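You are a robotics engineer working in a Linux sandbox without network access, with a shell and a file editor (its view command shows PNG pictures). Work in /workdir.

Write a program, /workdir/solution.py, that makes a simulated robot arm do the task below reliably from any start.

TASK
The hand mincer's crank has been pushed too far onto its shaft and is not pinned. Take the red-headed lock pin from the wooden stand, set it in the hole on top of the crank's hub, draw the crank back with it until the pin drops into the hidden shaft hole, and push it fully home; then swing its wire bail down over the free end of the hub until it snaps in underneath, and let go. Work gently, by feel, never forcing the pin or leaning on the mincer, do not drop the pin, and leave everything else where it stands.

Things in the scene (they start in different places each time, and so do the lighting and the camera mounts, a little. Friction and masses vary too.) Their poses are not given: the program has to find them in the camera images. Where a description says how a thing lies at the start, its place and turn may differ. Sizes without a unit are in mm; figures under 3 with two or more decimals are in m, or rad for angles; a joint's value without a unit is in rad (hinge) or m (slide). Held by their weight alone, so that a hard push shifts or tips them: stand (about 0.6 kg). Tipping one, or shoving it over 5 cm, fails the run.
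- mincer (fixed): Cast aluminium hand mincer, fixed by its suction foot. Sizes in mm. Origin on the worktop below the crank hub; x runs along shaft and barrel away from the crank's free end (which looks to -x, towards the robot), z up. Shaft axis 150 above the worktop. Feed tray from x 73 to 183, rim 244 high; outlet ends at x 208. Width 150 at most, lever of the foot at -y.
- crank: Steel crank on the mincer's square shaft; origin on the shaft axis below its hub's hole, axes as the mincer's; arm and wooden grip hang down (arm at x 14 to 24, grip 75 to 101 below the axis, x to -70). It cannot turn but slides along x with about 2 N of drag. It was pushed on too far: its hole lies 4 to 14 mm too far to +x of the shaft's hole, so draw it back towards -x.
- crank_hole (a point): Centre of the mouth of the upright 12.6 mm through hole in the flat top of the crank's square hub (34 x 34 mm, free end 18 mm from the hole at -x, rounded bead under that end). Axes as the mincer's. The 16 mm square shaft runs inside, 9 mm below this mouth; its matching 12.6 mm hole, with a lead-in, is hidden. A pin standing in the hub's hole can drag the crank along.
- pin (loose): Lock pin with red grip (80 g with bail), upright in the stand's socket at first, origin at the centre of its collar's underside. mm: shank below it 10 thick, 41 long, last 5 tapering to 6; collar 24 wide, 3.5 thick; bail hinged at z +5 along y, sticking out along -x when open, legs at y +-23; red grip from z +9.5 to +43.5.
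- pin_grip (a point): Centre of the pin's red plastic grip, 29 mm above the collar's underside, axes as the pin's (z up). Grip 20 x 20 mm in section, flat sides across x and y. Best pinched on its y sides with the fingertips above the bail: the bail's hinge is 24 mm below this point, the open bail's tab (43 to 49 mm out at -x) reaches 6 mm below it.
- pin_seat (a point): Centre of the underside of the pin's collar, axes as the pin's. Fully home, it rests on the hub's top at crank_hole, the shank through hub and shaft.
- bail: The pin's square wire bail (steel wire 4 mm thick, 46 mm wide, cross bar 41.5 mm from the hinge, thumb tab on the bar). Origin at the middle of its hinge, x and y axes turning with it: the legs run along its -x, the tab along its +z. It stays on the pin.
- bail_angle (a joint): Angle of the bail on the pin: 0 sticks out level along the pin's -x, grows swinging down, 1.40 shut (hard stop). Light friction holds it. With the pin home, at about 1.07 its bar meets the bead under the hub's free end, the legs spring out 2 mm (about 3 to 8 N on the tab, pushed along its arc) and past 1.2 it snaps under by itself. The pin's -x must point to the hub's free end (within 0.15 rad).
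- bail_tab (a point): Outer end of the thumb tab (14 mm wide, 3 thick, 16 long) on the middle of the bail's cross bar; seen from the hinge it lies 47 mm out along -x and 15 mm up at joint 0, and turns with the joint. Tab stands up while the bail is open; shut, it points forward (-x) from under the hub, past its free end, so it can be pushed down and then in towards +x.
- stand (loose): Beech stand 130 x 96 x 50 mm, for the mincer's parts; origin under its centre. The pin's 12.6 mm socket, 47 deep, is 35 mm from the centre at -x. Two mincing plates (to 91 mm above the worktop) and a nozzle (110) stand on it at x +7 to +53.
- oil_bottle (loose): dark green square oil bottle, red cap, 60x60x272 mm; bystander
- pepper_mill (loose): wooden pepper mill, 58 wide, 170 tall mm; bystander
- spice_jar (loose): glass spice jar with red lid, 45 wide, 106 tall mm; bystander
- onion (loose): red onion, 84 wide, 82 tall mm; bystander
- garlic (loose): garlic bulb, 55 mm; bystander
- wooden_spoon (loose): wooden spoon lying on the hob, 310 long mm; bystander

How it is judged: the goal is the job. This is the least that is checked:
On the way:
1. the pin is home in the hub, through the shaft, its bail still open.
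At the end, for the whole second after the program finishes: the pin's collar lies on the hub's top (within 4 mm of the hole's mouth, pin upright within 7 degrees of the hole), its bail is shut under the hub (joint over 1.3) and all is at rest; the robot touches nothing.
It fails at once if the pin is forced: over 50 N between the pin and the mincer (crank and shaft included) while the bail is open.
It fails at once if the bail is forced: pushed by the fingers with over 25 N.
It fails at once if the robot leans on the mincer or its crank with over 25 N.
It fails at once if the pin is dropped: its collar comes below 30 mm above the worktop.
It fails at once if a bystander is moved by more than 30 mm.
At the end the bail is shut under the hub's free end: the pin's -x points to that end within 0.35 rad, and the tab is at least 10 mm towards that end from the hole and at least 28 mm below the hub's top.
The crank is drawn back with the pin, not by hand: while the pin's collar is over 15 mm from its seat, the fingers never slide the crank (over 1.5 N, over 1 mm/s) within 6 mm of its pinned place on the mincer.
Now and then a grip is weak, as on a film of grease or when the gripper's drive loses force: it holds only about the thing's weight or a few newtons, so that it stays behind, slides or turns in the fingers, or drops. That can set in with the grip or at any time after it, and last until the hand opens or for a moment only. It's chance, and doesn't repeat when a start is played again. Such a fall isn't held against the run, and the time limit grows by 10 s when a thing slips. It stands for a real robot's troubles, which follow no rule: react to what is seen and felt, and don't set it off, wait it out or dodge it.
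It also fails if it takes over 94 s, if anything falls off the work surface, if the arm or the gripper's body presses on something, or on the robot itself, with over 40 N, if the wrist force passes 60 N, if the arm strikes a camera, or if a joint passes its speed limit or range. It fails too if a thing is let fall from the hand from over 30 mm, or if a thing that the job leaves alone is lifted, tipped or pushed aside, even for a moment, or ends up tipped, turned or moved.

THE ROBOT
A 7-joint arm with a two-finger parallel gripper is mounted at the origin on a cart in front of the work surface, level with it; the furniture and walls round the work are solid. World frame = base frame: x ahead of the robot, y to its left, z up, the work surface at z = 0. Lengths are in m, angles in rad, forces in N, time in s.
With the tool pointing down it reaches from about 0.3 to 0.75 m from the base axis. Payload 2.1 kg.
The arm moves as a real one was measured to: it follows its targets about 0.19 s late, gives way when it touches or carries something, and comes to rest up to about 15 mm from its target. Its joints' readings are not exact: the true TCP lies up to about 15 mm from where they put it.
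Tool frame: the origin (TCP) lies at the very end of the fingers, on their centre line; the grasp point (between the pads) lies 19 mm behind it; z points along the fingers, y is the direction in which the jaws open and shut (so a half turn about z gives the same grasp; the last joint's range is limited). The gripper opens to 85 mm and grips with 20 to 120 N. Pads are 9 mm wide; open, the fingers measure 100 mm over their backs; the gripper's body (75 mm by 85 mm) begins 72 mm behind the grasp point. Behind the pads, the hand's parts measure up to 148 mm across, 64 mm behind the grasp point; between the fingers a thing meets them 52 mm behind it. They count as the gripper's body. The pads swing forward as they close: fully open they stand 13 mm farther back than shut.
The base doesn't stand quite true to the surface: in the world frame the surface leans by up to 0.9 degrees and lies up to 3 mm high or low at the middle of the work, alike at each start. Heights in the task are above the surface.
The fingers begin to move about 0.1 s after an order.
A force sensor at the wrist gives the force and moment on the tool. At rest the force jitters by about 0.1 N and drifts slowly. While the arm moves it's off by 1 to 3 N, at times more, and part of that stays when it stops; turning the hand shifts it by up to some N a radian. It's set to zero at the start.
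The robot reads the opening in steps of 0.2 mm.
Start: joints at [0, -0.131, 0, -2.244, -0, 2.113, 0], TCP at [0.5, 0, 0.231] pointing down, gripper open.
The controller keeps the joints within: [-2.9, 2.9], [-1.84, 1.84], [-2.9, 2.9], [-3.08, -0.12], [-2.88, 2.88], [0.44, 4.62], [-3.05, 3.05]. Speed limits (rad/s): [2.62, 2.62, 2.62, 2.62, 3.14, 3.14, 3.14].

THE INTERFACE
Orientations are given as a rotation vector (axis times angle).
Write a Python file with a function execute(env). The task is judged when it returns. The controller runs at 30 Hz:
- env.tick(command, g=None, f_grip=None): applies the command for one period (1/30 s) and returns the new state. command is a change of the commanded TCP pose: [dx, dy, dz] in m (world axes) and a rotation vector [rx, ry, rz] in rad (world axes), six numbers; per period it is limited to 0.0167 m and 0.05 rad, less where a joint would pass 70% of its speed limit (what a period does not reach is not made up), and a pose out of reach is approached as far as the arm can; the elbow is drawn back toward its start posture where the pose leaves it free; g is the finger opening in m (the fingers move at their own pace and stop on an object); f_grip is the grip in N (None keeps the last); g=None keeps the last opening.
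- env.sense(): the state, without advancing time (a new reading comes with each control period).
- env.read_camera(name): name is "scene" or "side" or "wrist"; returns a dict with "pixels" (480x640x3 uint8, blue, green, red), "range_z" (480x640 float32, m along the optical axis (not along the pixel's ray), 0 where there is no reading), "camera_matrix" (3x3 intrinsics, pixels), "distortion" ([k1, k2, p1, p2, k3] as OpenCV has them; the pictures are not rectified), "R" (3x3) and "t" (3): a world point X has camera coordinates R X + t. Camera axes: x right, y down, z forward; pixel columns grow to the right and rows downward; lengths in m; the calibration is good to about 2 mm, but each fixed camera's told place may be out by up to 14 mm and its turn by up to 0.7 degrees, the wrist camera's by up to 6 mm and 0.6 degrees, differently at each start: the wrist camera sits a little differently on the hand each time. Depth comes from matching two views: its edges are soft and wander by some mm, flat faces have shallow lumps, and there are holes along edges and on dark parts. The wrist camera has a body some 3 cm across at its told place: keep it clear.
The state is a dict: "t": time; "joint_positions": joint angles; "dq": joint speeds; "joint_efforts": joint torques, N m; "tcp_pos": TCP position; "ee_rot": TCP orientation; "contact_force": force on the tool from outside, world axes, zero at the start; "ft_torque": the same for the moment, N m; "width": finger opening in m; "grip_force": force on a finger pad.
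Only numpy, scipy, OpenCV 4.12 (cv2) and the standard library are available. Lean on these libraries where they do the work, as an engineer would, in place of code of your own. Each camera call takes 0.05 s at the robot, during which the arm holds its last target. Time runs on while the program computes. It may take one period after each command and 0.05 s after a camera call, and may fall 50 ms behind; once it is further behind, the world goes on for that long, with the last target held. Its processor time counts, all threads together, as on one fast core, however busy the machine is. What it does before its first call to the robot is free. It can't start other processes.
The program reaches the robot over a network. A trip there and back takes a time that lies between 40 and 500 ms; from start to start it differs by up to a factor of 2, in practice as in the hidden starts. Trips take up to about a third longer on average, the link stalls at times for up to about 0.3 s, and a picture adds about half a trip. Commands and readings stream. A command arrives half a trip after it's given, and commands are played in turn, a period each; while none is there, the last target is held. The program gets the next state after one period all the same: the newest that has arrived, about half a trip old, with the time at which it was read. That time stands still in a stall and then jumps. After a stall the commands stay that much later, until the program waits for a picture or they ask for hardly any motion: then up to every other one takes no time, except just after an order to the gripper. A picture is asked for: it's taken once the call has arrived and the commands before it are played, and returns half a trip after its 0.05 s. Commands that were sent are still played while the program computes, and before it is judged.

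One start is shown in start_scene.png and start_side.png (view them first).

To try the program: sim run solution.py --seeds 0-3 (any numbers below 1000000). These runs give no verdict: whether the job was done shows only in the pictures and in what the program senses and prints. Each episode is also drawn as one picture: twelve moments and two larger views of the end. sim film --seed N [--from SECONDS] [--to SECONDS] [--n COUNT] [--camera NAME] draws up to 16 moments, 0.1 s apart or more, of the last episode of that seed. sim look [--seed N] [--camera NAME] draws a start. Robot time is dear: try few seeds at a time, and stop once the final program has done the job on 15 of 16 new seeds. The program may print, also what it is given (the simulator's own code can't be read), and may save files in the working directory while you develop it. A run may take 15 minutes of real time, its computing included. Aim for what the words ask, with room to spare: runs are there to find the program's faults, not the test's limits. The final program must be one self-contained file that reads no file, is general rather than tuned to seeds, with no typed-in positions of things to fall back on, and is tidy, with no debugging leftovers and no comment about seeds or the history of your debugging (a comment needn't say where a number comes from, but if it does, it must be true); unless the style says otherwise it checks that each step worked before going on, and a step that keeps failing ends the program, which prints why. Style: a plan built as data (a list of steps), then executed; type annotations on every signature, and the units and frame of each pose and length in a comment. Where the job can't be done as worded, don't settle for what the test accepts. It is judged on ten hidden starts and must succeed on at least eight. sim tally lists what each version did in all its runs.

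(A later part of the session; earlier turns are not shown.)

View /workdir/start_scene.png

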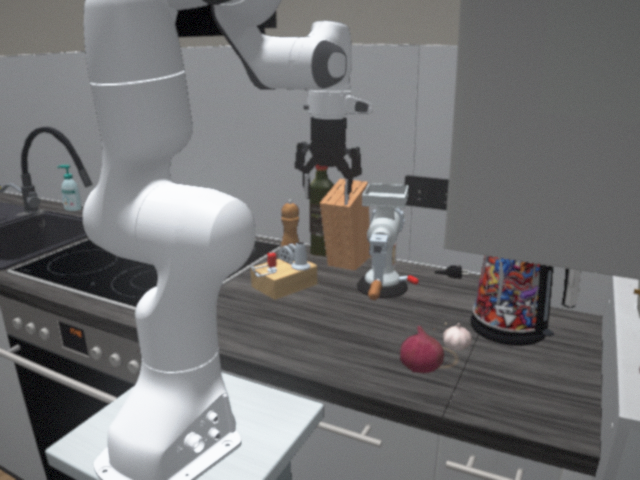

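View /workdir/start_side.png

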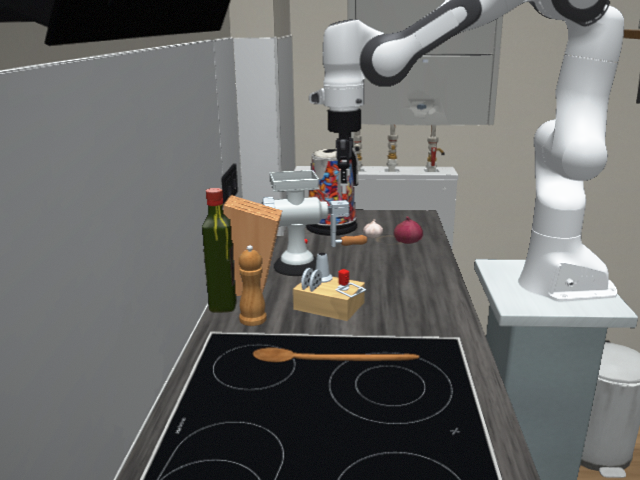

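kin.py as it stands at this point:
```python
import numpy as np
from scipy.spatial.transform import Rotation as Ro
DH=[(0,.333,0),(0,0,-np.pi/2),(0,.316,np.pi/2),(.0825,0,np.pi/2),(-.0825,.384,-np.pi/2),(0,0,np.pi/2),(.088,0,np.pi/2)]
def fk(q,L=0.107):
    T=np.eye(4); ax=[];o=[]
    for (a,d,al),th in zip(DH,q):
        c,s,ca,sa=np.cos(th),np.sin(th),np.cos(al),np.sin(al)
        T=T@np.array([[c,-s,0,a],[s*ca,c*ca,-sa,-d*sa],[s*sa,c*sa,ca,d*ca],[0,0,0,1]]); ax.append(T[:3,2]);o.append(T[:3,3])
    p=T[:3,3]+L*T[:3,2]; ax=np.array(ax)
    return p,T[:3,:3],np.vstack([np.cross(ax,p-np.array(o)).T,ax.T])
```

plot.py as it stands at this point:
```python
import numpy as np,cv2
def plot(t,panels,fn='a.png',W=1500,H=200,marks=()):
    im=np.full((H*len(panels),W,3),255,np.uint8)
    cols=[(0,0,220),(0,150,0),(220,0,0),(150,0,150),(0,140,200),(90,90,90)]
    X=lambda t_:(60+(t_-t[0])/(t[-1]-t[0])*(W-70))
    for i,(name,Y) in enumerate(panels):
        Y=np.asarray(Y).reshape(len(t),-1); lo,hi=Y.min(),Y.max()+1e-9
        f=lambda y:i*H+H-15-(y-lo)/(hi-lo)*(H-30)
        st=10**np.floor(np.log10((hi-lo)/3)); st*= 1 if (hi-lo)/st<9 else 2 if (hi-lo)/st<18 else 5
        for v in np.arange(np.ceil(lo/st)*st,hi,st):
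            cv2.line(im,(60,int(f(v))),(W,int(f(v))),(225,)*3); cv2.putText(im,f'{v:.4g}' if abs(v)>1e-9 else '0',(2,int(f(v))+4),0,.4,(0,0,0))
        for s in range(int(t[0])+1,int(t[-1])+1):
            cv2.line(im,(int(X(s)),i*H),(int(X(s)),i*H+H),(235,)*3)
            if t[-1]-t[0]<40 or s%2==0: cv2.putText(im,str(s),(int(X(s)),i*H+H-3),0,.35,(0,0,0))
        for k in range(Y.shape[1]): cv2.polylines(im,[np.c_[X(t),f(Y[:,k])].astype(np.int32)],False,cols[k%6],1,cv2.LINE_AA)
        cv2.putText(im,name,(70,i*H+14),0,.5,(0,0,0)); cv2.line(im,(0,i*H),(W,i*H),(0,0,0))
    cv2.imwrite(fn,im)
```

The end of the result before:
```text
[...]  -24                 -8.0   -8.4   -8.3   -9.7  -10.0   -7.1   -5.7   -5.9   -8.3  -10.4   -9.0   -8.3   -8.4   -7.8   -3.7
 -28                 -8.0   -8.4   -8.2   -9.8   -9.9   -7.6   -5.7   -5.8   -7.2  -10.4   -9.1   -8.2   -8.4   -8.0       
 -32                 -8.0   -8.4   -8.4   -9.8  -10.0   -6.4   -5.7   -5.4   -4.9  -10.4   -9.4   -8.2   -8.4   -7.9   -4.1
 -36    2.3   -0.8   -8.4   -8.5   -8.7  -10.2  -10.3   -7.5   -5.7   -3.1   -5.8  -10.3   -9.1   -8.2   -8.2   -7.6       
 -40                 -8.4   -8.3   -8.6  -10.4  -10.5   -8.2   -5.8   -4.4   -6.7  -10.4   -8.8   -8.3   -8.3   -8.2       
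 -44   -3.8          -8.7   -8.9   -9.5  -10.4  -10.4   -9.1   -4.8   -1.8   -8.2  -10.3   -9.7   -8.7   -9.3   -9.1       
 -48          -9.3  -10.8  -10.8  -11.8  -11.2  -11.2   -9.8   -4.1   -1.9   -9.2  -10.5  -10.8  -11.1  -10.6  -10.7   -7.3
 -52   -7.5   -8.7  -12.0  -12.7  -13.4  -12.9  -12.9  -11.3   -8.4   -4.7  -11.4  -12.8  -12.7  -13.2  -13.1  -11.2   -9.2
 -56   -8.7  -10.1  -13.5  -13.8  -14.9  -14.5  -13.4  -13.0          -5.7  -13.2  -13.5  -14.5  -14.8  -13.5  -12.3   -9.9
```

```bash
cd /workdir; mkdir -p parts; cat > parts/0_head.py <<'E'
"""Pin the crank of a hand mincer and shut the pin's bail.

Units: m, rad, N and s. "World" is the robot's base frame as its joint readings give it.
The hub frame sits at the mouth of the crank's hole (x away from the free end, z up), the pin
frame under the pin's collar (bail along -x, z up), the tool frame at the end of the shut
fingers (z along them). All are measured with the wrist camera, close to where they are used,
so that errors of the joint readings cancel.
"""
from __future__ import annotations

from collections import deque
from dataclasses import dataclass
from typing import Any, Callable, Optional

import cv2
import numpy as np
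from scipy import ndimage, optimize
from scipy.spatial.transform import Rotation

Array = np.ndarray
MM = 1e-3
DT = 1 / 30  # s, control period
X, Y, Z = np.eye(3)


class StepFailed(Exception):
    """A step's check did not pass; the message says why."""


def turn(rotvec: Array) -> Array:
    """Rotation matrix of a rotation vector (rad)."""
    return cv2.Rodrigues(np.asarray(rotvec, float))[0]


@dataclass(frozen=True)
class Pose:
    """A frame given in a parent frame: origin p (m) and axes R (columns)."""

    p: Array
    R: Array

    def __matmul__(self, other: Pose) -> Pose:
        return Pose(self.apply(other.p), self.R @ other.R)

    def inverse(self) -> Pose:
        return Pose(-self.R.T @ self.p, self.R.T)

    def apply(self, points: Array) -> Array:
        """Points (m) of this frame, in the parent frame."""
        return np.asarray(points) @ self.R.T + self.p

    def local(self, points: Array) -> Array:
        """Points (m) of the parent frame, in this frame."""
        return (np.asarray(points) - self.p) @ self.R

    def moved(self, twist: Array) -> Pose:
        """Shifted by twist[:3] (m) and turned on the spot by twist[3:] (rad), parent axes."""
        return Pose(self.p + twist[:3], turn(twist[3:]) @ self.R)

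    def twist_to(self, other: Pose) -> Array:
        """The twist for which moved() gives the other pose."""
        return np.r_[other.p - self.p, Rotation.from_matrix(other.R @ self.R.T).as_rotvec()]


def at(x: float = 0.0, y: float = 0.0, z: float = 0.0, pitch: float = 0.0, yaw: float = 0.0) -> Pose:
    """A pose at (x, y, z) (m), turned by pitch about y and then by yaw about z (rad)."""
    return Pose(np.array([x, y, z], float), turn(yaw * Z) @ turn(pitch * Y))


DOWN = Pose(np.zeros(3), np.diag([1.0, -1.0, -1.0]))  # tool pointing down, in a frame with z up


E
cat > parts/1_arm.py <<'E'
# ---------------------------------------------------------------- the arm

# Modified Denavit-Hartenberg rows: a (m), d (m), alpha (rad).
LINKS = ((0, 0.333, 0), (0, 0, -np.pi / 2), (0, 0.316, np.pi / 2), (0.0825, 0, np.pi / 2),
         (-0.0825, 0.384, -np.pi / 2), (0, 0, np.pi / 2), (0.088, 0, np.pi / 2))
FLANGE, TCP = 0.107, 0.2984  # m, along the last joint's axis
# The arm acts like springs at its flange and in its joints, with dry friction in the joints.
FLANGE_STIFFNESS = np.diag([400.0, 400, 400, 15, 15, 15])  # N/m, N m/rad
JOINT_STIFFNESS = np.diag([40.0, 30, 50, 25, 35, 25, 10])  # N m/rad
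JOINT_FRICTION = np.array([0.35, 0.75, 0.45, 0.62, 0.6, 0.52, 0.27])  # N m, on the low side
FRICTION_BAND = 0.002  # rad of joint error at which the friction is made up in full
TRIM_RATE = 2.0  # 1/s, integral gain on the pose error
LAG = 8  # periods from a command until the readings show the arm there


def jacobians(q: Array) -> tuple[Array, Array]:
    """Jacobians of the TCP and of the flange (world axes) at joint angles q (rad)."""
    frame, axes, origins = at(), [], []
    for (a, d, alpha), angle in zip(LINKS, q):
        frame = frame @ Pose(a * X, turn(alpha * X)) @ Pose(d * Z, turn(angle * Z))
        axes.append(frame.R[:, 2])
        origins.append(frame.p)
    tcp, flange = (np.vstack([np.cross(axes, frame.apply(reach * Z) - origins).T, np.transpose(axes)])
                   for reach in (TCP, FLANGE))
    return tcp, flange


class Arm:
    """Makes the soft, sticky arm track a reference pose, and press with a wanted force."""

    def __init__(self, env: Any) -> None:
        self.env = env
        self.state = env.sense()
        self.ref = self.sent = self.pose  # TCP in the world: wanted, and last commanded
        self.past = deque([self.ref] * (LAG + 3), maxlen=LAG + 3)
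        self.trim = np.zeros(6)  # m, rad, world axes
        self.forces = deque([np.zeros(3)], maxlen=12)  # N, world axes
        self.zero = np.zeros(3)  # N, world axes
        self.fresh = True  # False while the link stalls
        self.opening: Optional[float] = None  # m
        self.grip: Optional[float] = None  # N

    @property
    def pose(self) -> Pose:
        """Measured TCP in the world."""
        return Pose(np.array(self.state["tcp_pos"]), turn(self.state["ee_rot"]))

    @property
    def force(self) -> Array:
        """Force on the tool since the last tare (N, world axes), lightly smoothed."""
        return np.mean(list(self.forces)[-3:], axis=0) - self.zero

    def tare(self) -> None:
        self.zero = np.mean(self.forces, axis=0)

    def step(self, ref: Optional[Pose] = None, push: Array = np.zeros(3),
             soft: Array = np.zeros((3, 3))) -> None:
        """One period towards ref (TCP in the world), pressing with push (N, world axes).

        soft projects onto the world directions in which the position is left to the contact.
        """
        self.ref = ref or self.ref
        self.past.append(self.ref)
        jac, jac_flange = jacobians(self.state["joint_positions"])
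        give = jac @ np.linalg.inv(jac_flange.T @ FLANGE_STIFFNESS @ jac_flange + JOINT_STIFFNESS)
        error = np.mean([self.pose.twist_to(self.past[i]) for i in (0, 2, 4)], axis=0)
        error[:3] -= soft @ error[:3]
        ahead = self.past[2].twist_to(self.ref)
        if self.fresh:
            calm = 1 / (1 + (np.linalg.norm(ahead[:3]) / 0.015) ** 2 + (np.linalg.norm(ahead[3:]) / 0.05) ** 2)
            self.trim += calm * TRIM_RATE * DT * np.clip(error, -TRIM_STEP, TRIM_STEP)
            self.trim = np.clip(self.trim, -TRIM_MOST, TRIM_MOST)
        wanted = np.linalg.pinv(jac) @ (ahead + error)
        torque = JOINT_FRICTION * np.clip(wanted / FRICTION_BAND, -1, 1) + jac[:3].T @ push
        change = self.sent.twist_to(self.ref.moved(self.trim + give @ torque))
        change /= max(1.0, np.linalg.norm(change[:3]) / 0.013, np.linalg.norm(change[3:]) / 0.04)
        self.sent = self.sent.moved(change)
        state = self.env.tick(change, self.opening, self.grip)
        self.fresh = state["t"] > self.state["t"]
        self.state = state
        if self.fresh:
            self.forces.append(np.array(state["contact_force"]))

    def wait(self, seconds: float) -> None:
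        for _ in range(round(seconds / DT)):
            self.step()

    def move(self, goal: Pose, speed: float = 0.2) -> None:
        """Smooth straight move to goal (TCP in the world) at a mean speed (m/s)."""
        start = self.ref
        twist = start.twist_to(goal)
        seconds = max(0.4, np.linalg.norm(twist[:3]) / speed, np.linalg.norm(twist[3:]) / 0.55)
        for u in np.linspace(0, np.pi, round(seconds / DT) + 1)[1:]:
            self.step(start.moved(twist * (1 - np.cos(u)) / 2))

    def settle(self, tolerance: float = 1 * MM, seconds: float = 2.5) -> None:
        """Wait until the TCP rests within tolerance (m) of the reference, or the time is up."""
        good = 0
        for _ in range(round(seconds / DT)):
            before = self.pose
            self.step()
            error = self.pose.twist_to(self.ref)
            near = max(np.linalg.norm(error[:3]), 0.06 * np.linalg.norm(error[3:])) < tolerance
            still = np.linalg.norm(self.pose.p - before.p) < max(0.15 * MM, 0.1 * tolerance)
            good = good + self.fresh if near and still else 0
            if good >= 4:
                return


TRIM_STEP = np.r_[[0.006] * 3, [0.03] * 3]
TRIM_MOST = np.r_[[0.03] * 3, [0.1] * 3]
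E
cat > fake.py <<'E'
import numpy as np
from kin import *
class Fake:
    def __init__(s,delay=3,fs=1.0,bias=1.0):
        s.q=np.array([0,-.131,0,-2.244,0,2.113,0]); s.q0=s.q.copy(); s.qd=s.q.copy(); s.v=np.zeros(7); s.t=0
        s.p,s.R,_=fk(s.q,.298426); s.Q=[s.qd.copy()]*delay; s.F=np.array([.42,.9,.55,.75,.8,.63,.33])*fs; s.b=np.array([0,1.5,0,-.7,0,-.13,0])*bias; s.log=[]
    def sense(s):
        p,R,_=fk(s.q+np.random.randn(7)*3e-5,.298426)
        return dict(t=s.t,joint_positions=s.q.copy(),tcp_pos=p,ee_rot=Ro.from_matrix(R).as_rotvec(),contact_force=np.zeros(3),width=0.08)
    def tick(s,c,g=None,f=None):
        s.p=s.p+c[:3]; s.R=Ro.from_rotvec(c[3:]).as_matrix()@s.R
        for i in range(3):
            p,R,J=fk(s.qd,.298426); Ji=np.linalg.pinv(J)
            s.qd=s.qd+Ji@np.r_[s.p-p,Ro.from_matrix(s.R@R.T).as_rotvec()]+(i==0)*.012*(np.eye(7)-Ji@J)@(s.q0-s.qd)
        s.Q.append(s.qd.copy()); qd=s.Q.pop(0)
        J=fk(s.q,.107)[2]; K=J.T@np.diag([400]*3+[15]*3)@J+np.diag([40,30,50,25,35,25,10]); D=J.T@np.diag([37]*3+[2]*3)@J+np.diag([4,6,5,5,3,2,1])
        M=4.5*J[:3].T@J[:3]+np.diag([.3,.9,.3,.2,.12,.12,.1]); h=1/300; A=M+h*D
        for k in range(10):
            r=M@s.v+h*(K@(qd-s.q)+s.b); v=s.v.copy()
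            for it in range(8):
                for j in range(7):
                    x=r[j]-A[j]@v+A[j,j]*v[j]; v[j]=np.sign(x)*max(abs(x)-h*s.F[j],0)/A[j,j]
            s.v=v; s.q=s.q+h*v
        s.t+=1/30; return s.sense()
E
cat > t1.py <<'E'
import sys
exec(open('parts/0_head.py').read()+open('parts/1_arm.py').read())
from fake import Fake
from plot import plot
pan=[]
for kw in [dict(),dict(delay=5,fs=.8),dict(delay=4,fs=1.3,bias=-1)]:
    a=Arm(Fake(**kw)); L=[]; st=a.step
    def step(*x,**k):
        st(*x,**k); L.append(a.pose.twist_to(a.past[2]))
    a.step=step
    for g,sp in [((.48,0,.34),.2),((.5,.12,.13),.2),((.5,.12,.065),.08),((.5,.12,.25),.2),((.52,-.07,.25),.2),((.523,-.068,.25),.2),((.523,-.068,.22),.015),((.508,-.068,.22),.006)]:
        a.move(at(*g)@DOWN,sp); a.wait(1.5)
    L=np.array(L); pan+=[('mm',np.clip(L[:,:3]*1e3,-5,5)),('deg',np.degrees(L[:,3:]))]
plot(np.arange(len(L))/30,pan)
E
python3 t1.py
```

View /workdir/a.png

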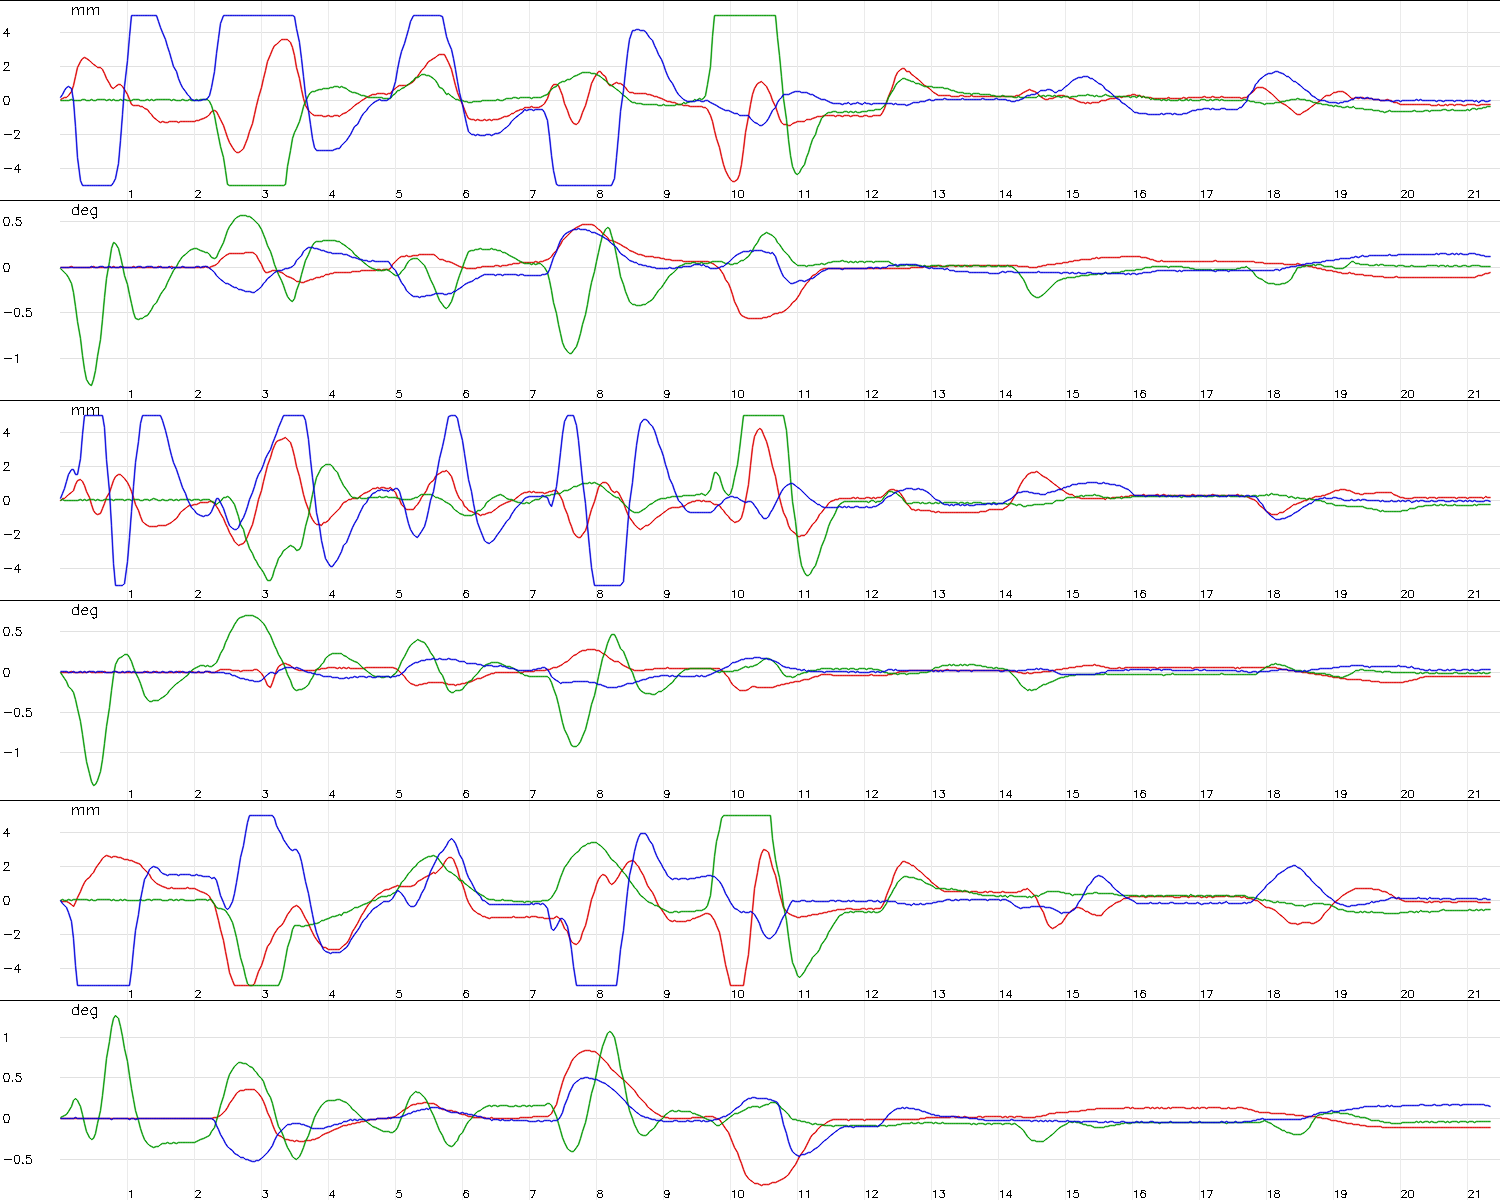

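```bash
cd /workdir; sed -i 's|calm = .*|calm = np.exp(-np.linalg.norm(ahead[:3]) / 0.012 - np.linalg.norm(ahead[3:]) / 0.06)|; s/^LAG = 8/LAG = 7/' parts/1_arm.py
cat > parts/2_eye.py <<'E'
# ---------------------------------------------------------------- seeing

HUB_HEIGHT = 167 * MM  # hub's top above the worktop
HUB_FRONT, HUB_BACK, HUB_HALF = -18 * MM, 24 * MM, 17 * MM  # outline of that top, hub frame
HOLE_RADIUS, CHAMFER = 6.3 * MM, 1.5 * MM
STAND_HEIGHT = 50 * MM  # above the worktop
SHANK, GRIP_FOOT, GRIP_TOP = 41 * MM, 9.5 * MM, 43.5 * MM  # below and above the pin's origin
HINGE = 5 * MM  # z of the bail's hinge, pin frame
BAIL_REACH, BAIL_HALF = 41.5 * MM, 23 * MM
PAD_HALF = 4.5 * MM  # half the fingertips' width along the tool's x


def grid(xs: Array, ys: Array) -> Array:
    """Points (m) of a frame's xy plane, shaped (len(xs), len(ys), 3)."""
    return np.stack(np.meshgrid(xs, ys, [0.0], indexing="ij"), axis=-1)[:, :, 0]


class View:
    """One wrist picture, with the camera and the tool placed in the world."""

    def __init__(self, shot: dict, rays: Array, tool: Pose, mount: Pose) -> None:
        self.shot, self.tool, self.camera = shot, tool, tool @ mount
        self.colour = shot["pixels"].astype(np.float32)
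        self.grey = self.colour.min(axis=2)  # bare metal is bright in all three channels
        self.valid = shot["range_z"] > 0
        self.points = self.camera.apply(rays * shot["range_z"][..., None])  # m, world
        blue, green, red = cv2.split(self.colour)
        self.red = (red > 50) & (red > 1.8 * green) & (red > 1.8 * blue)

    def pixels(self, points: Array) -> Array:
        """Column and row at which world points (m) are seen."""
        inside = self.camera.local(points)
        flat = inside[..., :2] / inside[..., 2:]
        flat = flat * (1 + self.shot["distortion"][0] * np.sum(flat ** 2, axis=-1, keepdims=True))
        matrix = self.shot["camera_matrix"]
        return flat * np.diag(matrix)[:2] + matrix[:2, 2]

    def sample(self, image: Array, points: Array) -> Array:
        """Values of a one-channel image where world points (m) are seen."""
        where = np.moveaxis(self.pixels(points)[..., ::-1], -1, 0)
        return ndimage.map_coordinates(image, where, output=float, order=1, mode="nearest")

    def worktop(self) -> Pose:
        """A frame in the world whose xy plane is the worktop."""
        points = self.points[::5, ::5][self.valid[::5, ::5]]
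        near = np.abs(points[:, 2]) < 0.03
        for band in (6 * MM, 3 * MM, 2 * MM, 2 * MM):
            if near.sum() < 300:
                raise StepFailed("too little of the worktop is in view")
            middle = points[near].mean(axis=0)
            normal = np.linalg.eigh(np.cov(points[near].T))[1][:, 0]
            near = np.abs((points - middle) @ normal) < band
        return Pose(middle, turn(np.cross(Z, normal * np.sign(normal[2]))))


class Eye:
    """The wrist camera."""

    def __init__(self, arm: Arm) -> None:
        self.arm = arm
        shot = arm.env.read_camera("wrist")
        self.told_mount = arm.pose.inverse() @ Pose(shot["t"], shot["R"]).inverse()
        self.mount = self.told_mount  # camera in the tool frame
        rows, columns = shot["range_z"].shape
        pixels = np.dstack(np.meshgrid(np.arange(columns), np.arange(rows))).astype(np.float32)
        flat = cv2.undistortPoints(pixels.reshape(-1, 1, 2), shot["camera_matrix"], shot["distortion"])
        self.rays = np.dstack([flat.reshape(rows, columns, 2), np.ones((rows, columns))])

    def look(self) -> View:
        shot = self.arm.env.read_camera("wrist")
        tool = (self.told_mount @ Pose(shot["t"], shot["R"])).inverse()
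        return View(shot, self.rays, tool, self.mount)


def find_fingertips(view: View) -> Array:
    """Where the end of the shut fingers appears in the tool frame (m); zero if the mount is true."""
    x, y, z = view.tool.local(view.points[view.valid]).T
    tips = (np.abs(x + PAD_HALF) < 12 * MM) & (np.abs(y) < 20 * MM) & (np.abs(z + 16 * MM) < 8 * MM)
    if tips.sum() < 100:
        raise StepFailed("the fingertips are not in view")
    middle = np.mean(np.percentile(y[tips], [5, 95]))
    face = np.percentile(x[tips & (np.abs(y - middle) < 2.5 * MM)], 60)
    # On the side facing the camera, the two pads make a black stripe between grey flanks.
    ys, zs = middle + np.arange(-3, 3, 0.1) * MM, np.arange(-18, 14, 0.25) * MM
    side = grid(ys, zs)[..., [2, 0, 1]] + face * X
    left, centre, right = (view.sample(view.grey, view.tool.apply(side + shift * Y))
                           for shift in (-3 * MM, 0.0, 3 * MM))
    stripe = np.minimum(left, right) - centre
    profile = stripe[:, zs < -7 * MM].mean(axis=1)
    weight = np.maximum(profile - 0.5 * profile.max(), 0)
    if profile.max() < 10:
        raise StepFailed("the pads do not show between the fingertips")
    along = weight @ stripe / weight.sum()
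    ended = (zs > -9 * MM) & (along < 0.5 * np.median(along[zs < -7 * MM]))
    return np.array([face + PAD_HALF, weight @ ys / weight.sum(), zs[np.argmax(ended)]])


def best_fit(score: Callable[[Array], float], steps: Array) -> Array:
    """The parameters near zero that give the highest score; steps sets the scale of each."""
    simplex = np.vstack([np.zeros(len(steps)), np.eye(len(steps))])
    result = optimize.minimize(lambda u: -score(u * steps), simplex[0], method="Nelder-Mead",
                               options={"initial_simplex": simplex, "xatol": 0.03, "fatol": 1.0})
    return result.x * steps


def hub_outline() -> tuple[Array, Array]:
    """Points (m, hub frame) on the edges of the hub's top, and directions away from the metal."""
    along = np.linspace(HUB_FRONT + 2 * MM, HUB_BACK - 2 * MM, 24)
    across = np.linspace(-HUB_HALF + 2 * MM, HUB_HALF - 2 * MM, 20)
    ring = np.array([turn(angle * Z) @ X for angle in np.linspace(0, 2 * np.pi, 48, endpoint=False)])
    edges = [(grid(along, [HUB_HALF]), Y), (grid(along, [-HUB_HALF]), -Y), (grid([HUB_FRONT], across), -X),
             (grid([HUB_BACK], across), X), (HOLE_RADIUS * ring - CHAMFER * Z, -ring)]
    points = [edge.reshape(-1, 3) for edge, _ in edges]
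    return np.vstack(points), np.vstack([np.broadcast_to(out, p.shape) for p, (_, out) in zip(points, edges)])


def refine_hub(view: View, guess: Pose) -> Pose:
    """The hub frame in the world, from the edges of its top; guess is good to a few mm."""
    near = guess.local(view.points[view.valid])
    top = near[(np.abs(near - 3 * MM * X) < [17 * MM, 13 * MM, 5 * MM]).all(axis=1), 2]
    if len(top) < 100:
        raise StepFailed("the hub's top is not where it was expected")
    guess = guess @ at(z=np.median(top))
    points, outward = hub_outline()
    # Edges hidden behind the fingers or the pin do not count.
    covered = view.valid & (guess.local(view.points)[..., 2] > 6 * MM)
    shown = view.sample(ndimage.maximum_filter(covered, 5).astype(np.float32), guess.apply(points)) < 0.5
    if shown.sum() < 40:
        raise StepFailed("the hub is hidden")
    points, outward = points[shown], outward[shown]

    def contrast(change: Array, reach: float) -> float:
        hub = guess @ at(change[0], change[1], yaw=change[2])
        inner, outer = view.sample(view.grey, hub.apply([points - reach * outward, points + reach * outward]))
        return float(np.mean(np.tanh(np.abs(inner - outer) / 60)))

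    for reach in (1.6 * MM, 0.8 * MM, 0.35 * MM):
        change = best_fit(lambda c: contrast(c, reach), np.array([reach, reach, 30 * reach]))
        guess = guess @ at(change[0], change[1], yaw=change[2])
    return guess


def find_hub(view: View) -> Pose:
    """The hub frame in the world: a flat rectangle of the right size at the right height."""
    worktop = view.worktop()
    points = worktop.local(view.points)
    level = view.valid & (np.abs(points[..., 2] - HUB_HEIGHT) < 2 * MM)
    level = cv2.morphologyEx(level.astype(np.uint8), cv2.MORPH_CLOSE, np.ones((3, 3)))
    level = cv2.morphologyEx(level, cv2.MORPH_OPEN, np.ones((7, 7)))
    labels, count = ndimage.label(level)
    for label in range(1, count + 1):
        patch = points[(labels == label) & view.valid][:, :2] / MM
        centre, sides, degrees = cv2.minAreaRect(patch.astype(np.float32))
        if np.abs(np.sort(sides) * MM - [2 * HUB_HALF, HUB_BACK - HUB_FRONT]).max() < 4 * MM:
            yaw = np.radians(degrees) + (np.pi / 2 if sides[1] > sides[0] else 0)
            yaw = (yaw + np.pi / 2) % np.pi - np.pi / 2  # the free end looks to the robot
            middle = worktop @ at(centre[0] * MM, centre[1] * MM, HUB_HEIGHT, yaw=yaw)
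            return refine_hub(view, middle @ at(-(HUB_FRONT + HUB_BACK) / 2))
    raise StepFailed("the crank's hub is not in view")


def wire_score(view: View, bail: Pose) -> float:
    """How much the picture shows a bright wire where the bail (its frame in the world) would be."""
    legs = grid(np.linspace(-BAIL_REACH, -12 * MM, 14), [-BAIL_HALF, BAIL_HALF]).reshape(-1, 3)
    bar = grid([-BAIL_REACH], np.array([-20, -17, -14, -11, 11, 14, 17, 20]) * MM).reshape(-1, 3)
    points = np.vstack([legs, bar])
    aside = 2.8 * MM * np.array([Y] * len(legs) + [X] * len(bar))
    left, centre, right = view.sample(view.grey, bail.apply([points - aside, points, points + aside]))
    return float(np.mean(np.tanh((np.abs(centre - left) + np.abs(centre - right) - np.abs(left - right)) / 60)))


def find_standing_pin(view: View) -> Pose:
    """The frame, in the world, of the pin standing in the stand's socket."""
    worktop = view.worktop()
    points = worktop.local(view.points)
    height = points[..., 2] - STAND_HEIGHT
    labels, count = ndimage.label(ndimage.binary_closing(view.red & view.valid & (np.abs(height - GRIP_TOP) < 5 * MM)))
    wood = points[view.valid & (np.abs(height) < 2 * MM)][:, :2]
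    for label in range(1, count + 1):
        patch = points[(labels == label) & view.valid][:, :2] / MM
        if len(patch) < 40:
            continue
        centre, sides, _ = cv2.minAreaRect(patch.astype(np.float32))
        centre = np.array(centre) * MM
        if 13 < min(sides) and max(sides) < 26 and np.sum(np.linalg.norm(wood - centre, axis=1) < 0.03) > len(patch):
            poses = [worktop @ at(*centre, STAND_HEIGHT, yaw=yaw) for yaw in np.arange(-np.pi, np.pi, 0.04)]
            pin = max(poses, key=lambda pose: wire_score(view, pose @ at(z=HINGE)))
            change = best_fit(lambda c: wire_score(view, pin @ at(c[0], c[1], HINGE, yaw=c[2])), np.array([MM, MM, 0.03]))
            return pin @ at(change[0], change[1], yaw=change[2])
    raise StepFailed("the pin is not in view in its stand")


E
cat > t2.py <<'E'
import pickle,glob,time
exec(''.join(open(f'parts/{p}.py').read() for p in ['0_head','1_arm','2_eye']))
np.set_printoptions(precision=2,suppress=True,linewidth=200)
class E:
    def __init__(s,c,st): s.c=c; s.st=st
    def sense(s): return s.st
    def read_camera(s,n): return s.c
def yaw(p): return np.degrees(np.arctan2(p.R[1,0],p.R[0,0])).round(1)
def crop(v,P,pts,n=70,k=3):
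    im=cv2.resize(v.shot['pixels'],None,fx=k,fy=k,interpolation=cv2.INTER_CUBIC)
    for u in (v.pixels(P.apply(pts))+.5)*k-.5: cv2.circle(im,tuple(np.round(u).astype(int)),1,(0,255,0),-1)
    c=v.pixels(P.apply(pts).mean(0))*k; return cv2.getRectSubPix(im,(2*n*k,2*n*k),tuple(c.astype(float)))
BP=np.vstack([grid(np.linspace(-.0415,0,12),[-.023,.023]).reshape(-1,3),grid([-.0415],np.linspace(-.023,.023,12)).reshape(-1,3)])+HINGE*Z
TP=np.vstack([grid(np.linspace(-.01,.01,7),[-.01,.01]).reshape(-1,3),grid([-.01,.01],np.linspace(-.01,.01,7)).reshape(-1,3)])+GRIP_TOP*Z
def sheet(ims,fn='a.png',n=5):
    ims=ims+[ims[0]*0]*(-len(ims)%n); cv2.imwrite(fn,np.vstack([np.hstack(ims[i:i+n]) for i in range(0,len(ims),n)]))
if __name__=='__main__':
  pics=[]
  for f in sorted(glob.glob('d/s*')):
    d=pickle.load(open(f,'rb')); pics.append((d['wrist'],d['s']))
  for f in sorted(glob.glob('d/c*')): pics+=pickle.load(open(f,'rb'))[1]
  eye=Eye(Arm(E(*pics[0]))); ims=[]
  for c,s in pics:
    eye.arm.env.c=c; t=time.process_time(); v=eye.look(); o=[]
    if s['width']<.002: o.append(find_fingertips(v)*1e3)
    for f,pts in ((find_hub,hub_outline()[0]),(find_standing_pin,np.vstack([BP,TP]))):
        try: p=f(v); o+=[p.p*1e3,yaw(p)]; ims.append(crop(v,p,pts,45,4))
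        except StepFailed as e: o.append(str(e))
    print(*o,round(time.process_time()-t,2))
  sheet(ims[:20])
E
OMP_NUM_THREADS=1 python3 t2.py
```

View /workdir/a.png

```text
[449.19 -70.06 173.46] -1.7 [474.72 148.77  54.1 ] 6.4 1.86
[ 455.87 -142.79  172.79] 13.8 [483.38  93.61  54.23] -4.5 0.77
[ 515.24 -122.37  176.37] -0.7 [473.21 165.56  53.95] 19.6 0.53
the crank's hub is not in view [509.    56.96  54.5 ] 16.7 0.34
[ 515.24 -122.37  176.37] -0.7 [473.21 165.56  53.95] 19.6 0.5
[ 516.09 -124.92  176.83] -0.7 [474.73 162.65  55.46] 19.5 0.52
[ 516.08 -124.91  176.78] -0.7 [474.68 162.6   55.56] 19.6 0.56
[-0.09  0.57 -1.75] [ 516.07 -124.93  176.81] -0.8 [474.69 162.64  55.49] 19.6 0.56
[ 0.04  0.6  -1.5 ] [ 518.9  -123.33  178.06] -1.3 [477.97 164.73  58.21] 19.4 0.56
[-0.13  0.55 -2.  ] [ 514.33 -125.6   175.86] -1.2 [473.09 162.23  53.15] 19.7 0.69
the crank's hub is not in view [519.89 137.19  49.4 ] 29.1 0.33
[ 506.29 -192.28  169.72] -2.8 [521.59 134.46  50.76] 28.6 0.52
[ 506.28 -192.29  169.7 ] -2.7 [521.8  134.62  50.74] 28.7 0.53
[-1.03  0.57  5.  ] [ 506.27 -192.29  169.71] -2.7 [521.78 134.39  50.84] 28.4 0.56
[-1.25  0.51  4.25] the crank's hub is not in view [525.04 136.75  52.97] 29.0 0.38
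[-1.25  0.51  4.5 ] [ 504.49 -192.92  168.9 ] -2.8 [519.84 134.05  48.69] 29.2 0.6
```

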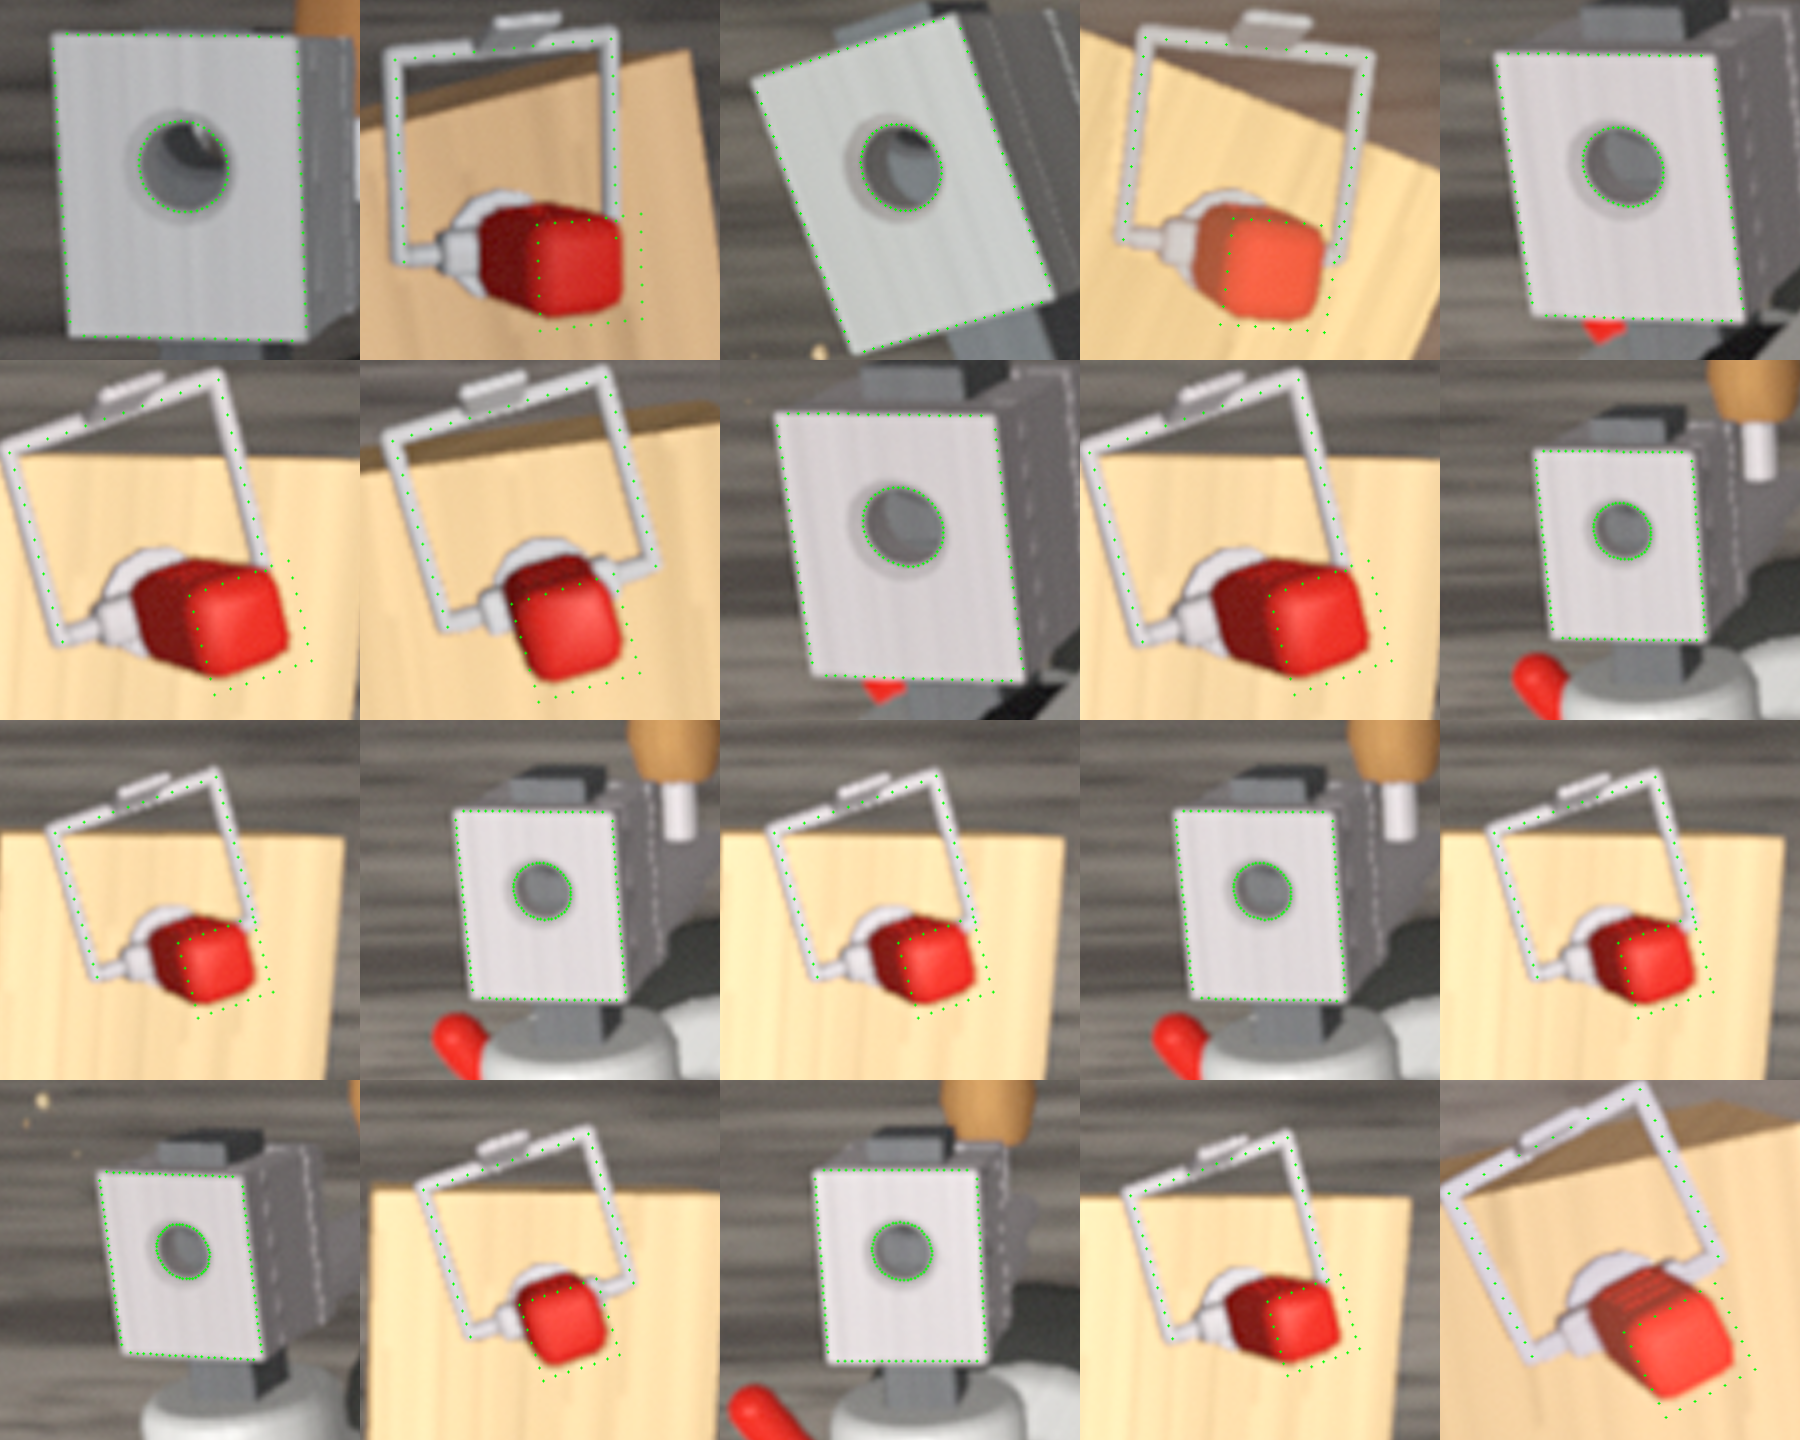

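```bash
cd /workdir; python3 - <<'E'
p='parts/1_arm.py'; s=open(p).read()
s=s.replace("""        error[:3] -= soft @ error[:3]
""","")
s=s.replace("""            self.trim += calm * TRIM_RATE * DT * np.clip(error, -TRIM_STEP, TRIM_STEP)
""","""            held = np.r_[error[:3] - soft @ error[:3], error[3:]]
            self.trim += calm * TRIM_RATE * DT * np.clip(held, -TRIM_STEP, TRIM_STEP)
""")
open(p,'w').write(s)
E
cat > parts/3_job.py <<'E'
# ---------------------------------------------------------------- the job
PINCH = 14 * MM
PUSH_TILT = 0.52


def bail_frame(pin: Pose, angle: float) -> Pose:
    return pin @ at(z=HINGE, pitch=-angle)


class Job:
    def __init__(self, env):
        self.arm = Arm(env)
        self.eye = Eye(self.arm)

    def survey(self):
        arm = self.arm
        arm.opening, arm.grip = 0.0, 20.0
        arm.move(at(0.49, -0.02, 0.36) @ DOWN)
        arm.settle(4 * MM)
        tips = find_fingertips(self.eye.look())
        print('tips', tips / MM)
        self.eye.mount = at(*-tips) @ self.eye.mount
        view = self.eye.look()
        self.hub, self.pin = find_hub(view), find_standing_pin(view)

    def take(self):
        arm = self.arm
        arm.opening = 0.045
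        over = self.pin @ at(z=0.085) @ DOWN
        arm.move(Pose(np.r_[over.p[:2], 0.27], over.R))
        arm.move(over)
        arm.settle(3 * MM)
        self.pin = find_standing_pin(self.eye.look())
        arm.move(self.pin @ at(z=0.06) @ DOWN, 0.06)
        arm.settle(1.5 * MM)
        self.pin = find_standing_pin(self.eye.look())
        arm.move(self.pin @ at(z=PINCH) @ DOWN, 0.05)
        arm.settle(0.7 * MM)
        self.eye.look()
        arm.tare()
        arm.opening, arm.grip = 0.0, 80.0
        arm.wait(0.7)
        self.held = arm.pose.inverse() @ self.pin
        print('held', self.held.p / MM, arm.state['width'], arm.state['grip_force'], arm.force)
        self.held = Pose(self.held.p * [1, 0, 1], DOWN.R)
        self.eye.look()
        arm.move(self.pin @ at(z=PINCH + 0.055) @ DOWN, 0.05)
        self.eye.look()

    def tool_for(self, x=0.0, z=0.0):
        return self.hub @ at(x, 0, z + SHANK) @ self.held.inverse()

    def carry(self):
        arm = self.arm
        goal = self.tool_for(z=0.03)
        arm.move(Pose(np.r_[arm.ref.p[:2], goal.p[2]], arm.ref.R))
        arm.move(goal)
        arm.settle(3 * MM)
        self.hub = refine_hub(self.eye.look(), self.hub)
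        arm.move(self.tool_for(z=0.008), 0.04)
        arm.settle(0.8 * MM)
        h = refine_hub(self.eye.look(), self.hub)
        print('hub change', self.hub.twist_to(h) / MM)
        self.hub = h

    def tip(self):
        return self.hub.local((self.arm.pose @ self.held).apply(-SHANK * Z))

    def enter(self):
        arm = self.arm
        arm.move(self.tool_for(z=0.005))
        arm.settle(0.7 * MM)
        arm.tare()
        self.free_trim = arm.trim.copy()
        for z in np.arange(0.005, -0.016, -0.010 * DT):
            arm.step(self.tool_for(z=z))
            if arm.force[2] > 2.0:
                break
        print('entered', self.tip() / MM, arm.force)

    def draw(self):
        arm = self.arm
        up = self.hub.R[:, 2]
        x, push = 0.0, 3.0
        for _ in range(300):
            tip = self.tip()
            if tip[2] < -0.016:
                break
            if tip[0] < -0.02 or np.linalg.norm(arm.force) > 14:
                raise StepFailed(f'no drop {tip} {arm.force}')
            x = max(x - 0.006 * DT, tip[0] - 0.006)
            push = np.clip(push + 1.0 * DT * (3.5 - arm.force @ up), 1, 7)
            arm.step(self.tool_for(x, tip[2] - 1.5 * MM), -push * up, np.outer(up, up))
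        print('dropped', self.tip() / MM, arm.force)
        self.hub = self.hub @ at(self.tip()[0])

    def seat(self):
        arm = self.arm
        up = self.hub.R[:, 2]
        arm.trim = self.free_trim.copy()
        side, push, n = np.zeros(3), 4.0, 0
        for _ in range(200):
            tip = self.tip()
            f = arm.force @ self.hub.R
            side += 0.002 * DT * f * [1, 1, 0]
            push = np.clip(push + 1.0 * DT * (6 - f[2]), 1, 10)
            arm.step(self.hub @ at(side[0], side[1], tip[2] + SHANK - 1.5 * MM) @ self.held.inverse(), -push * up, np.eye(3))
            n = n + 1 if f[2] > 4 and tip[2] < -SHANK + 3 * MM else 0
            if n > 8:
                break
        print('seated', self.tip() / MM, arm.force)
        self.hub = self.hub @ at(self.tip()[0])
        arm.ref = arm.pose
        arm.past.extend([arm.ref] * 20)
        arm.trim = self.free_trim.copy()
        for _ in range(10):
            arm.step(soft=np.eye(3))
        self.eye.look()
        arm.opening = 0.045
        arm.wait(0.5)
        arm.move(self.hub @ at(z=0.065) @ DOWN, 0.07)
        self.hub = refine_hub(self.eye.look(), self.hub)

    def pusher(self, angle):
        tip = bail_frame(at(), angle).apply([-45 * MM, 0, 14 * MM])
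        return self.hub @ at(*tip, pitch=-PUSH_TILT) @ DOWN

    def shut(self):
        arm = self.arm
        arm.opening, arm.grip = 0.0, 20.0
        arm.move(self.hub @ at(-0.05, 0, 0.05, pitch=-PUSH_TILT) @ DOWN)
        arm.settle(2 * MM)
        h = refine_hub(self.eye.look(), self.hub)
        print('hub change', self.hub.twist_to(h) / MM)
        self.hub = h
        angle = -0.2
        arm.move(self.pusher(angle), 0.04)
        arm.settle(1 * MM)
        self.eye.look()
        arm.tare()
        trim = arm.trim.copy()
        for _ in range(300):
            x, _, z = self.hub.local(arm.pose.p)
            reached = np.arctan2(HINGE - z, -x) + np.arctan2(14, 45)
            if reached > 1.29 or np.linalg.norm(arm.force) > 16:
                break
            angle = min(angle + (0.5 if angle < 0.9 else 0.2) * DT, reached + 0.25, 1.33)
            arm.step(self.pusher(angle))
        print('pushed', reached, arm.force)
        arm.ref = arm.pose
        arm.past.extend([arm.ref] * 20)
        arm.trim = trim
        arm.move(self.hub @ at(-0.055, 0, -0.01, pitch=-PUSH_TILT) @ DOWN, 0.06)
        arm.move(self.hub @ at(-0.06, 0, 0.03, pitch=-PUSH_TILT) @ DOWN, 0.06)
        arm.settle(3 * MM)
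        self.eye.look()


def execute(env):
    job = Job(env)
    for name in ('survey', 'take', 'carry', 'enter', 'draw', 'seat', 'shut'):
        print(name, job.arm.state['t'])
        getattr(job, name)()
E
cat > parts/9_dev.py <<'E'


import pickle, os, traceback, sys
np.set_printoptions(precision=2, suppress=True, linewidth=200)
_execute = execute
def execute(env):
    L = {'ticks': [], 'views': []}; J = []
    st, lk, ji = Arm.step, Eye.look, Job.__init__
    pz = lambda p: None if p is None else (p.p, p.R)
    def step(self, *a, **k):
        st(self, *a, **k); j = J[0]
        L['ticks'].append((self.state, pz(self.past[2]), pz(self.sent), self.trim.copy(), self.force, pz(getattr(j, 'hub', None)), pz(getattr(j, 'held', None))))
    def look(self):
        v = lk(self); j = J[0]
        L['views'].append(dict(shot=v.shot, tool=pz(v.tool), mount=pz(self.mount), state=self.arm.state, by=sys._getframe(1).f_code.co_name, **{k: pz(getattr(j, k, None)) for k in ('hub', 'pin', 'held')}))
        return v
    def init(self, e):
        J.append(self); ji(self, e)
    Arm.step, Eye.look, Job.__init__ = step, look, init
    try: _execute(env)
    except Exception: traceback.print_exc(file=sys.stdout)
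    finally:
        fn = f'd/r{os.getpid()}.pkl'; print('LOG', fn); pickle.dump(L, open(fn, 'wb'))
E
cat > mk.sh <<'E'
cat parts/[0-8]_*.py > solution.py; cat solution.py parts/9_dev.py > dev.py
E
cat > an.py <<'E'
import sys,pickle
from t2 import *
from plot import plot
def load(n):
    L=pickle.load(open(f'd/r{n}.pkl','rb')); w=L['views'][0]
    rays=Eye(Arm(E(w['shot'],w['state']))).rays
    for w in L['views']:
        w['v']=View(w['shot'],rays,Pose(*w['tool']),Pose(*w['mount']))
        for k in ('hub','pin','held'): w[k]=w[k] and Pose(*w[k])
    return L
if __name__=='__main__':
    L=load(sys.argv[1]); t0,t1=(map(float,sys.argv[2:4]) if len(sys.argv)>2 else (0,999))
    T=[k for k in L['ticks'] if t0<=k[0]['t']<=t1 and k[5]]
    t=np.array([k[0]['t'] for k in T]); P=[Pose(k[0]['tcp_pos'],turn(k[0]['ee_rot'])) for k in T]
    e=np.array([p.twist_to(Pose(*k[1])) for p,k in zip(P,T)]); H=Pose(*T[0][5]) if t0 else Pose(*T[-1][5])
    plot(t,[('tcp in hub',np.clip([H.local(p.p)*1e3 for p in P],-70,70)),('err mm',np.clip(e[:,:3]*1e3,-8,8)),('err deg',np.clip(np.degrees(e[:,3:]),-2,2)),('trim',[k[3][:3]*1e3 for k in T]),('F hub',[k[4]@H.R for k in T]),('width, grip',[[k[0]['width']*1e3,k[0]['grip_force']] for k in T])],H=210)
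    ims=[]
    for w in L['views']:
        im=w['shot']['pixels'][120:440,110:470].copy(); cv2.putText(im,f"{w['by']} {w['state']['t']:.1f}",(3,14),0,.5,(0,255,255)); ims.append(im)
    sheet(ims,'b.png')
E
sh mk.sh; sim run dev.py --seeds 0
```

```text
seed 0: ran (43.02 s, 0.98 s of it while the program computed)
  peaks (forces smoothed over 0.04 s; joint_speed as a share of its limit): {'wrist_N': 15.74, 'joint_speed': 0.54}
  printed:
    survey 0.0
    tips [ 3.09 -1.15 -2.25]
    take 1.925
    held [-0.75  0.09 14.72] 0.0171 80.32641678497953 [ 0.24  0.11 -0.68]
    carry 13.45
    hub change [-0.16  0.69  0.18  0.11 -0.05 -3.11]
    enter 18.925
    entered [ 0.42 -0.07 -8.26] [-0.46  0.29  2.15]
    draw 21.975
    dropped [ -4.42   0.82 -16.49] [2.11 1.12 0.71]
    seat 23.175
    seated [  0.84   1.26 -40.08] [-2.08  0.72 10.98]
    shut 25.825
    hub change [  3.45   0.45   3.    -6.56   2.68 177.22]
    pushed 1.290927084403732 [-10.8   -1.    10.39]
    LOG d/r1342.pkl
seed 0 drawn, picture: /workdir/pics/film_7_0.png
1 run
```

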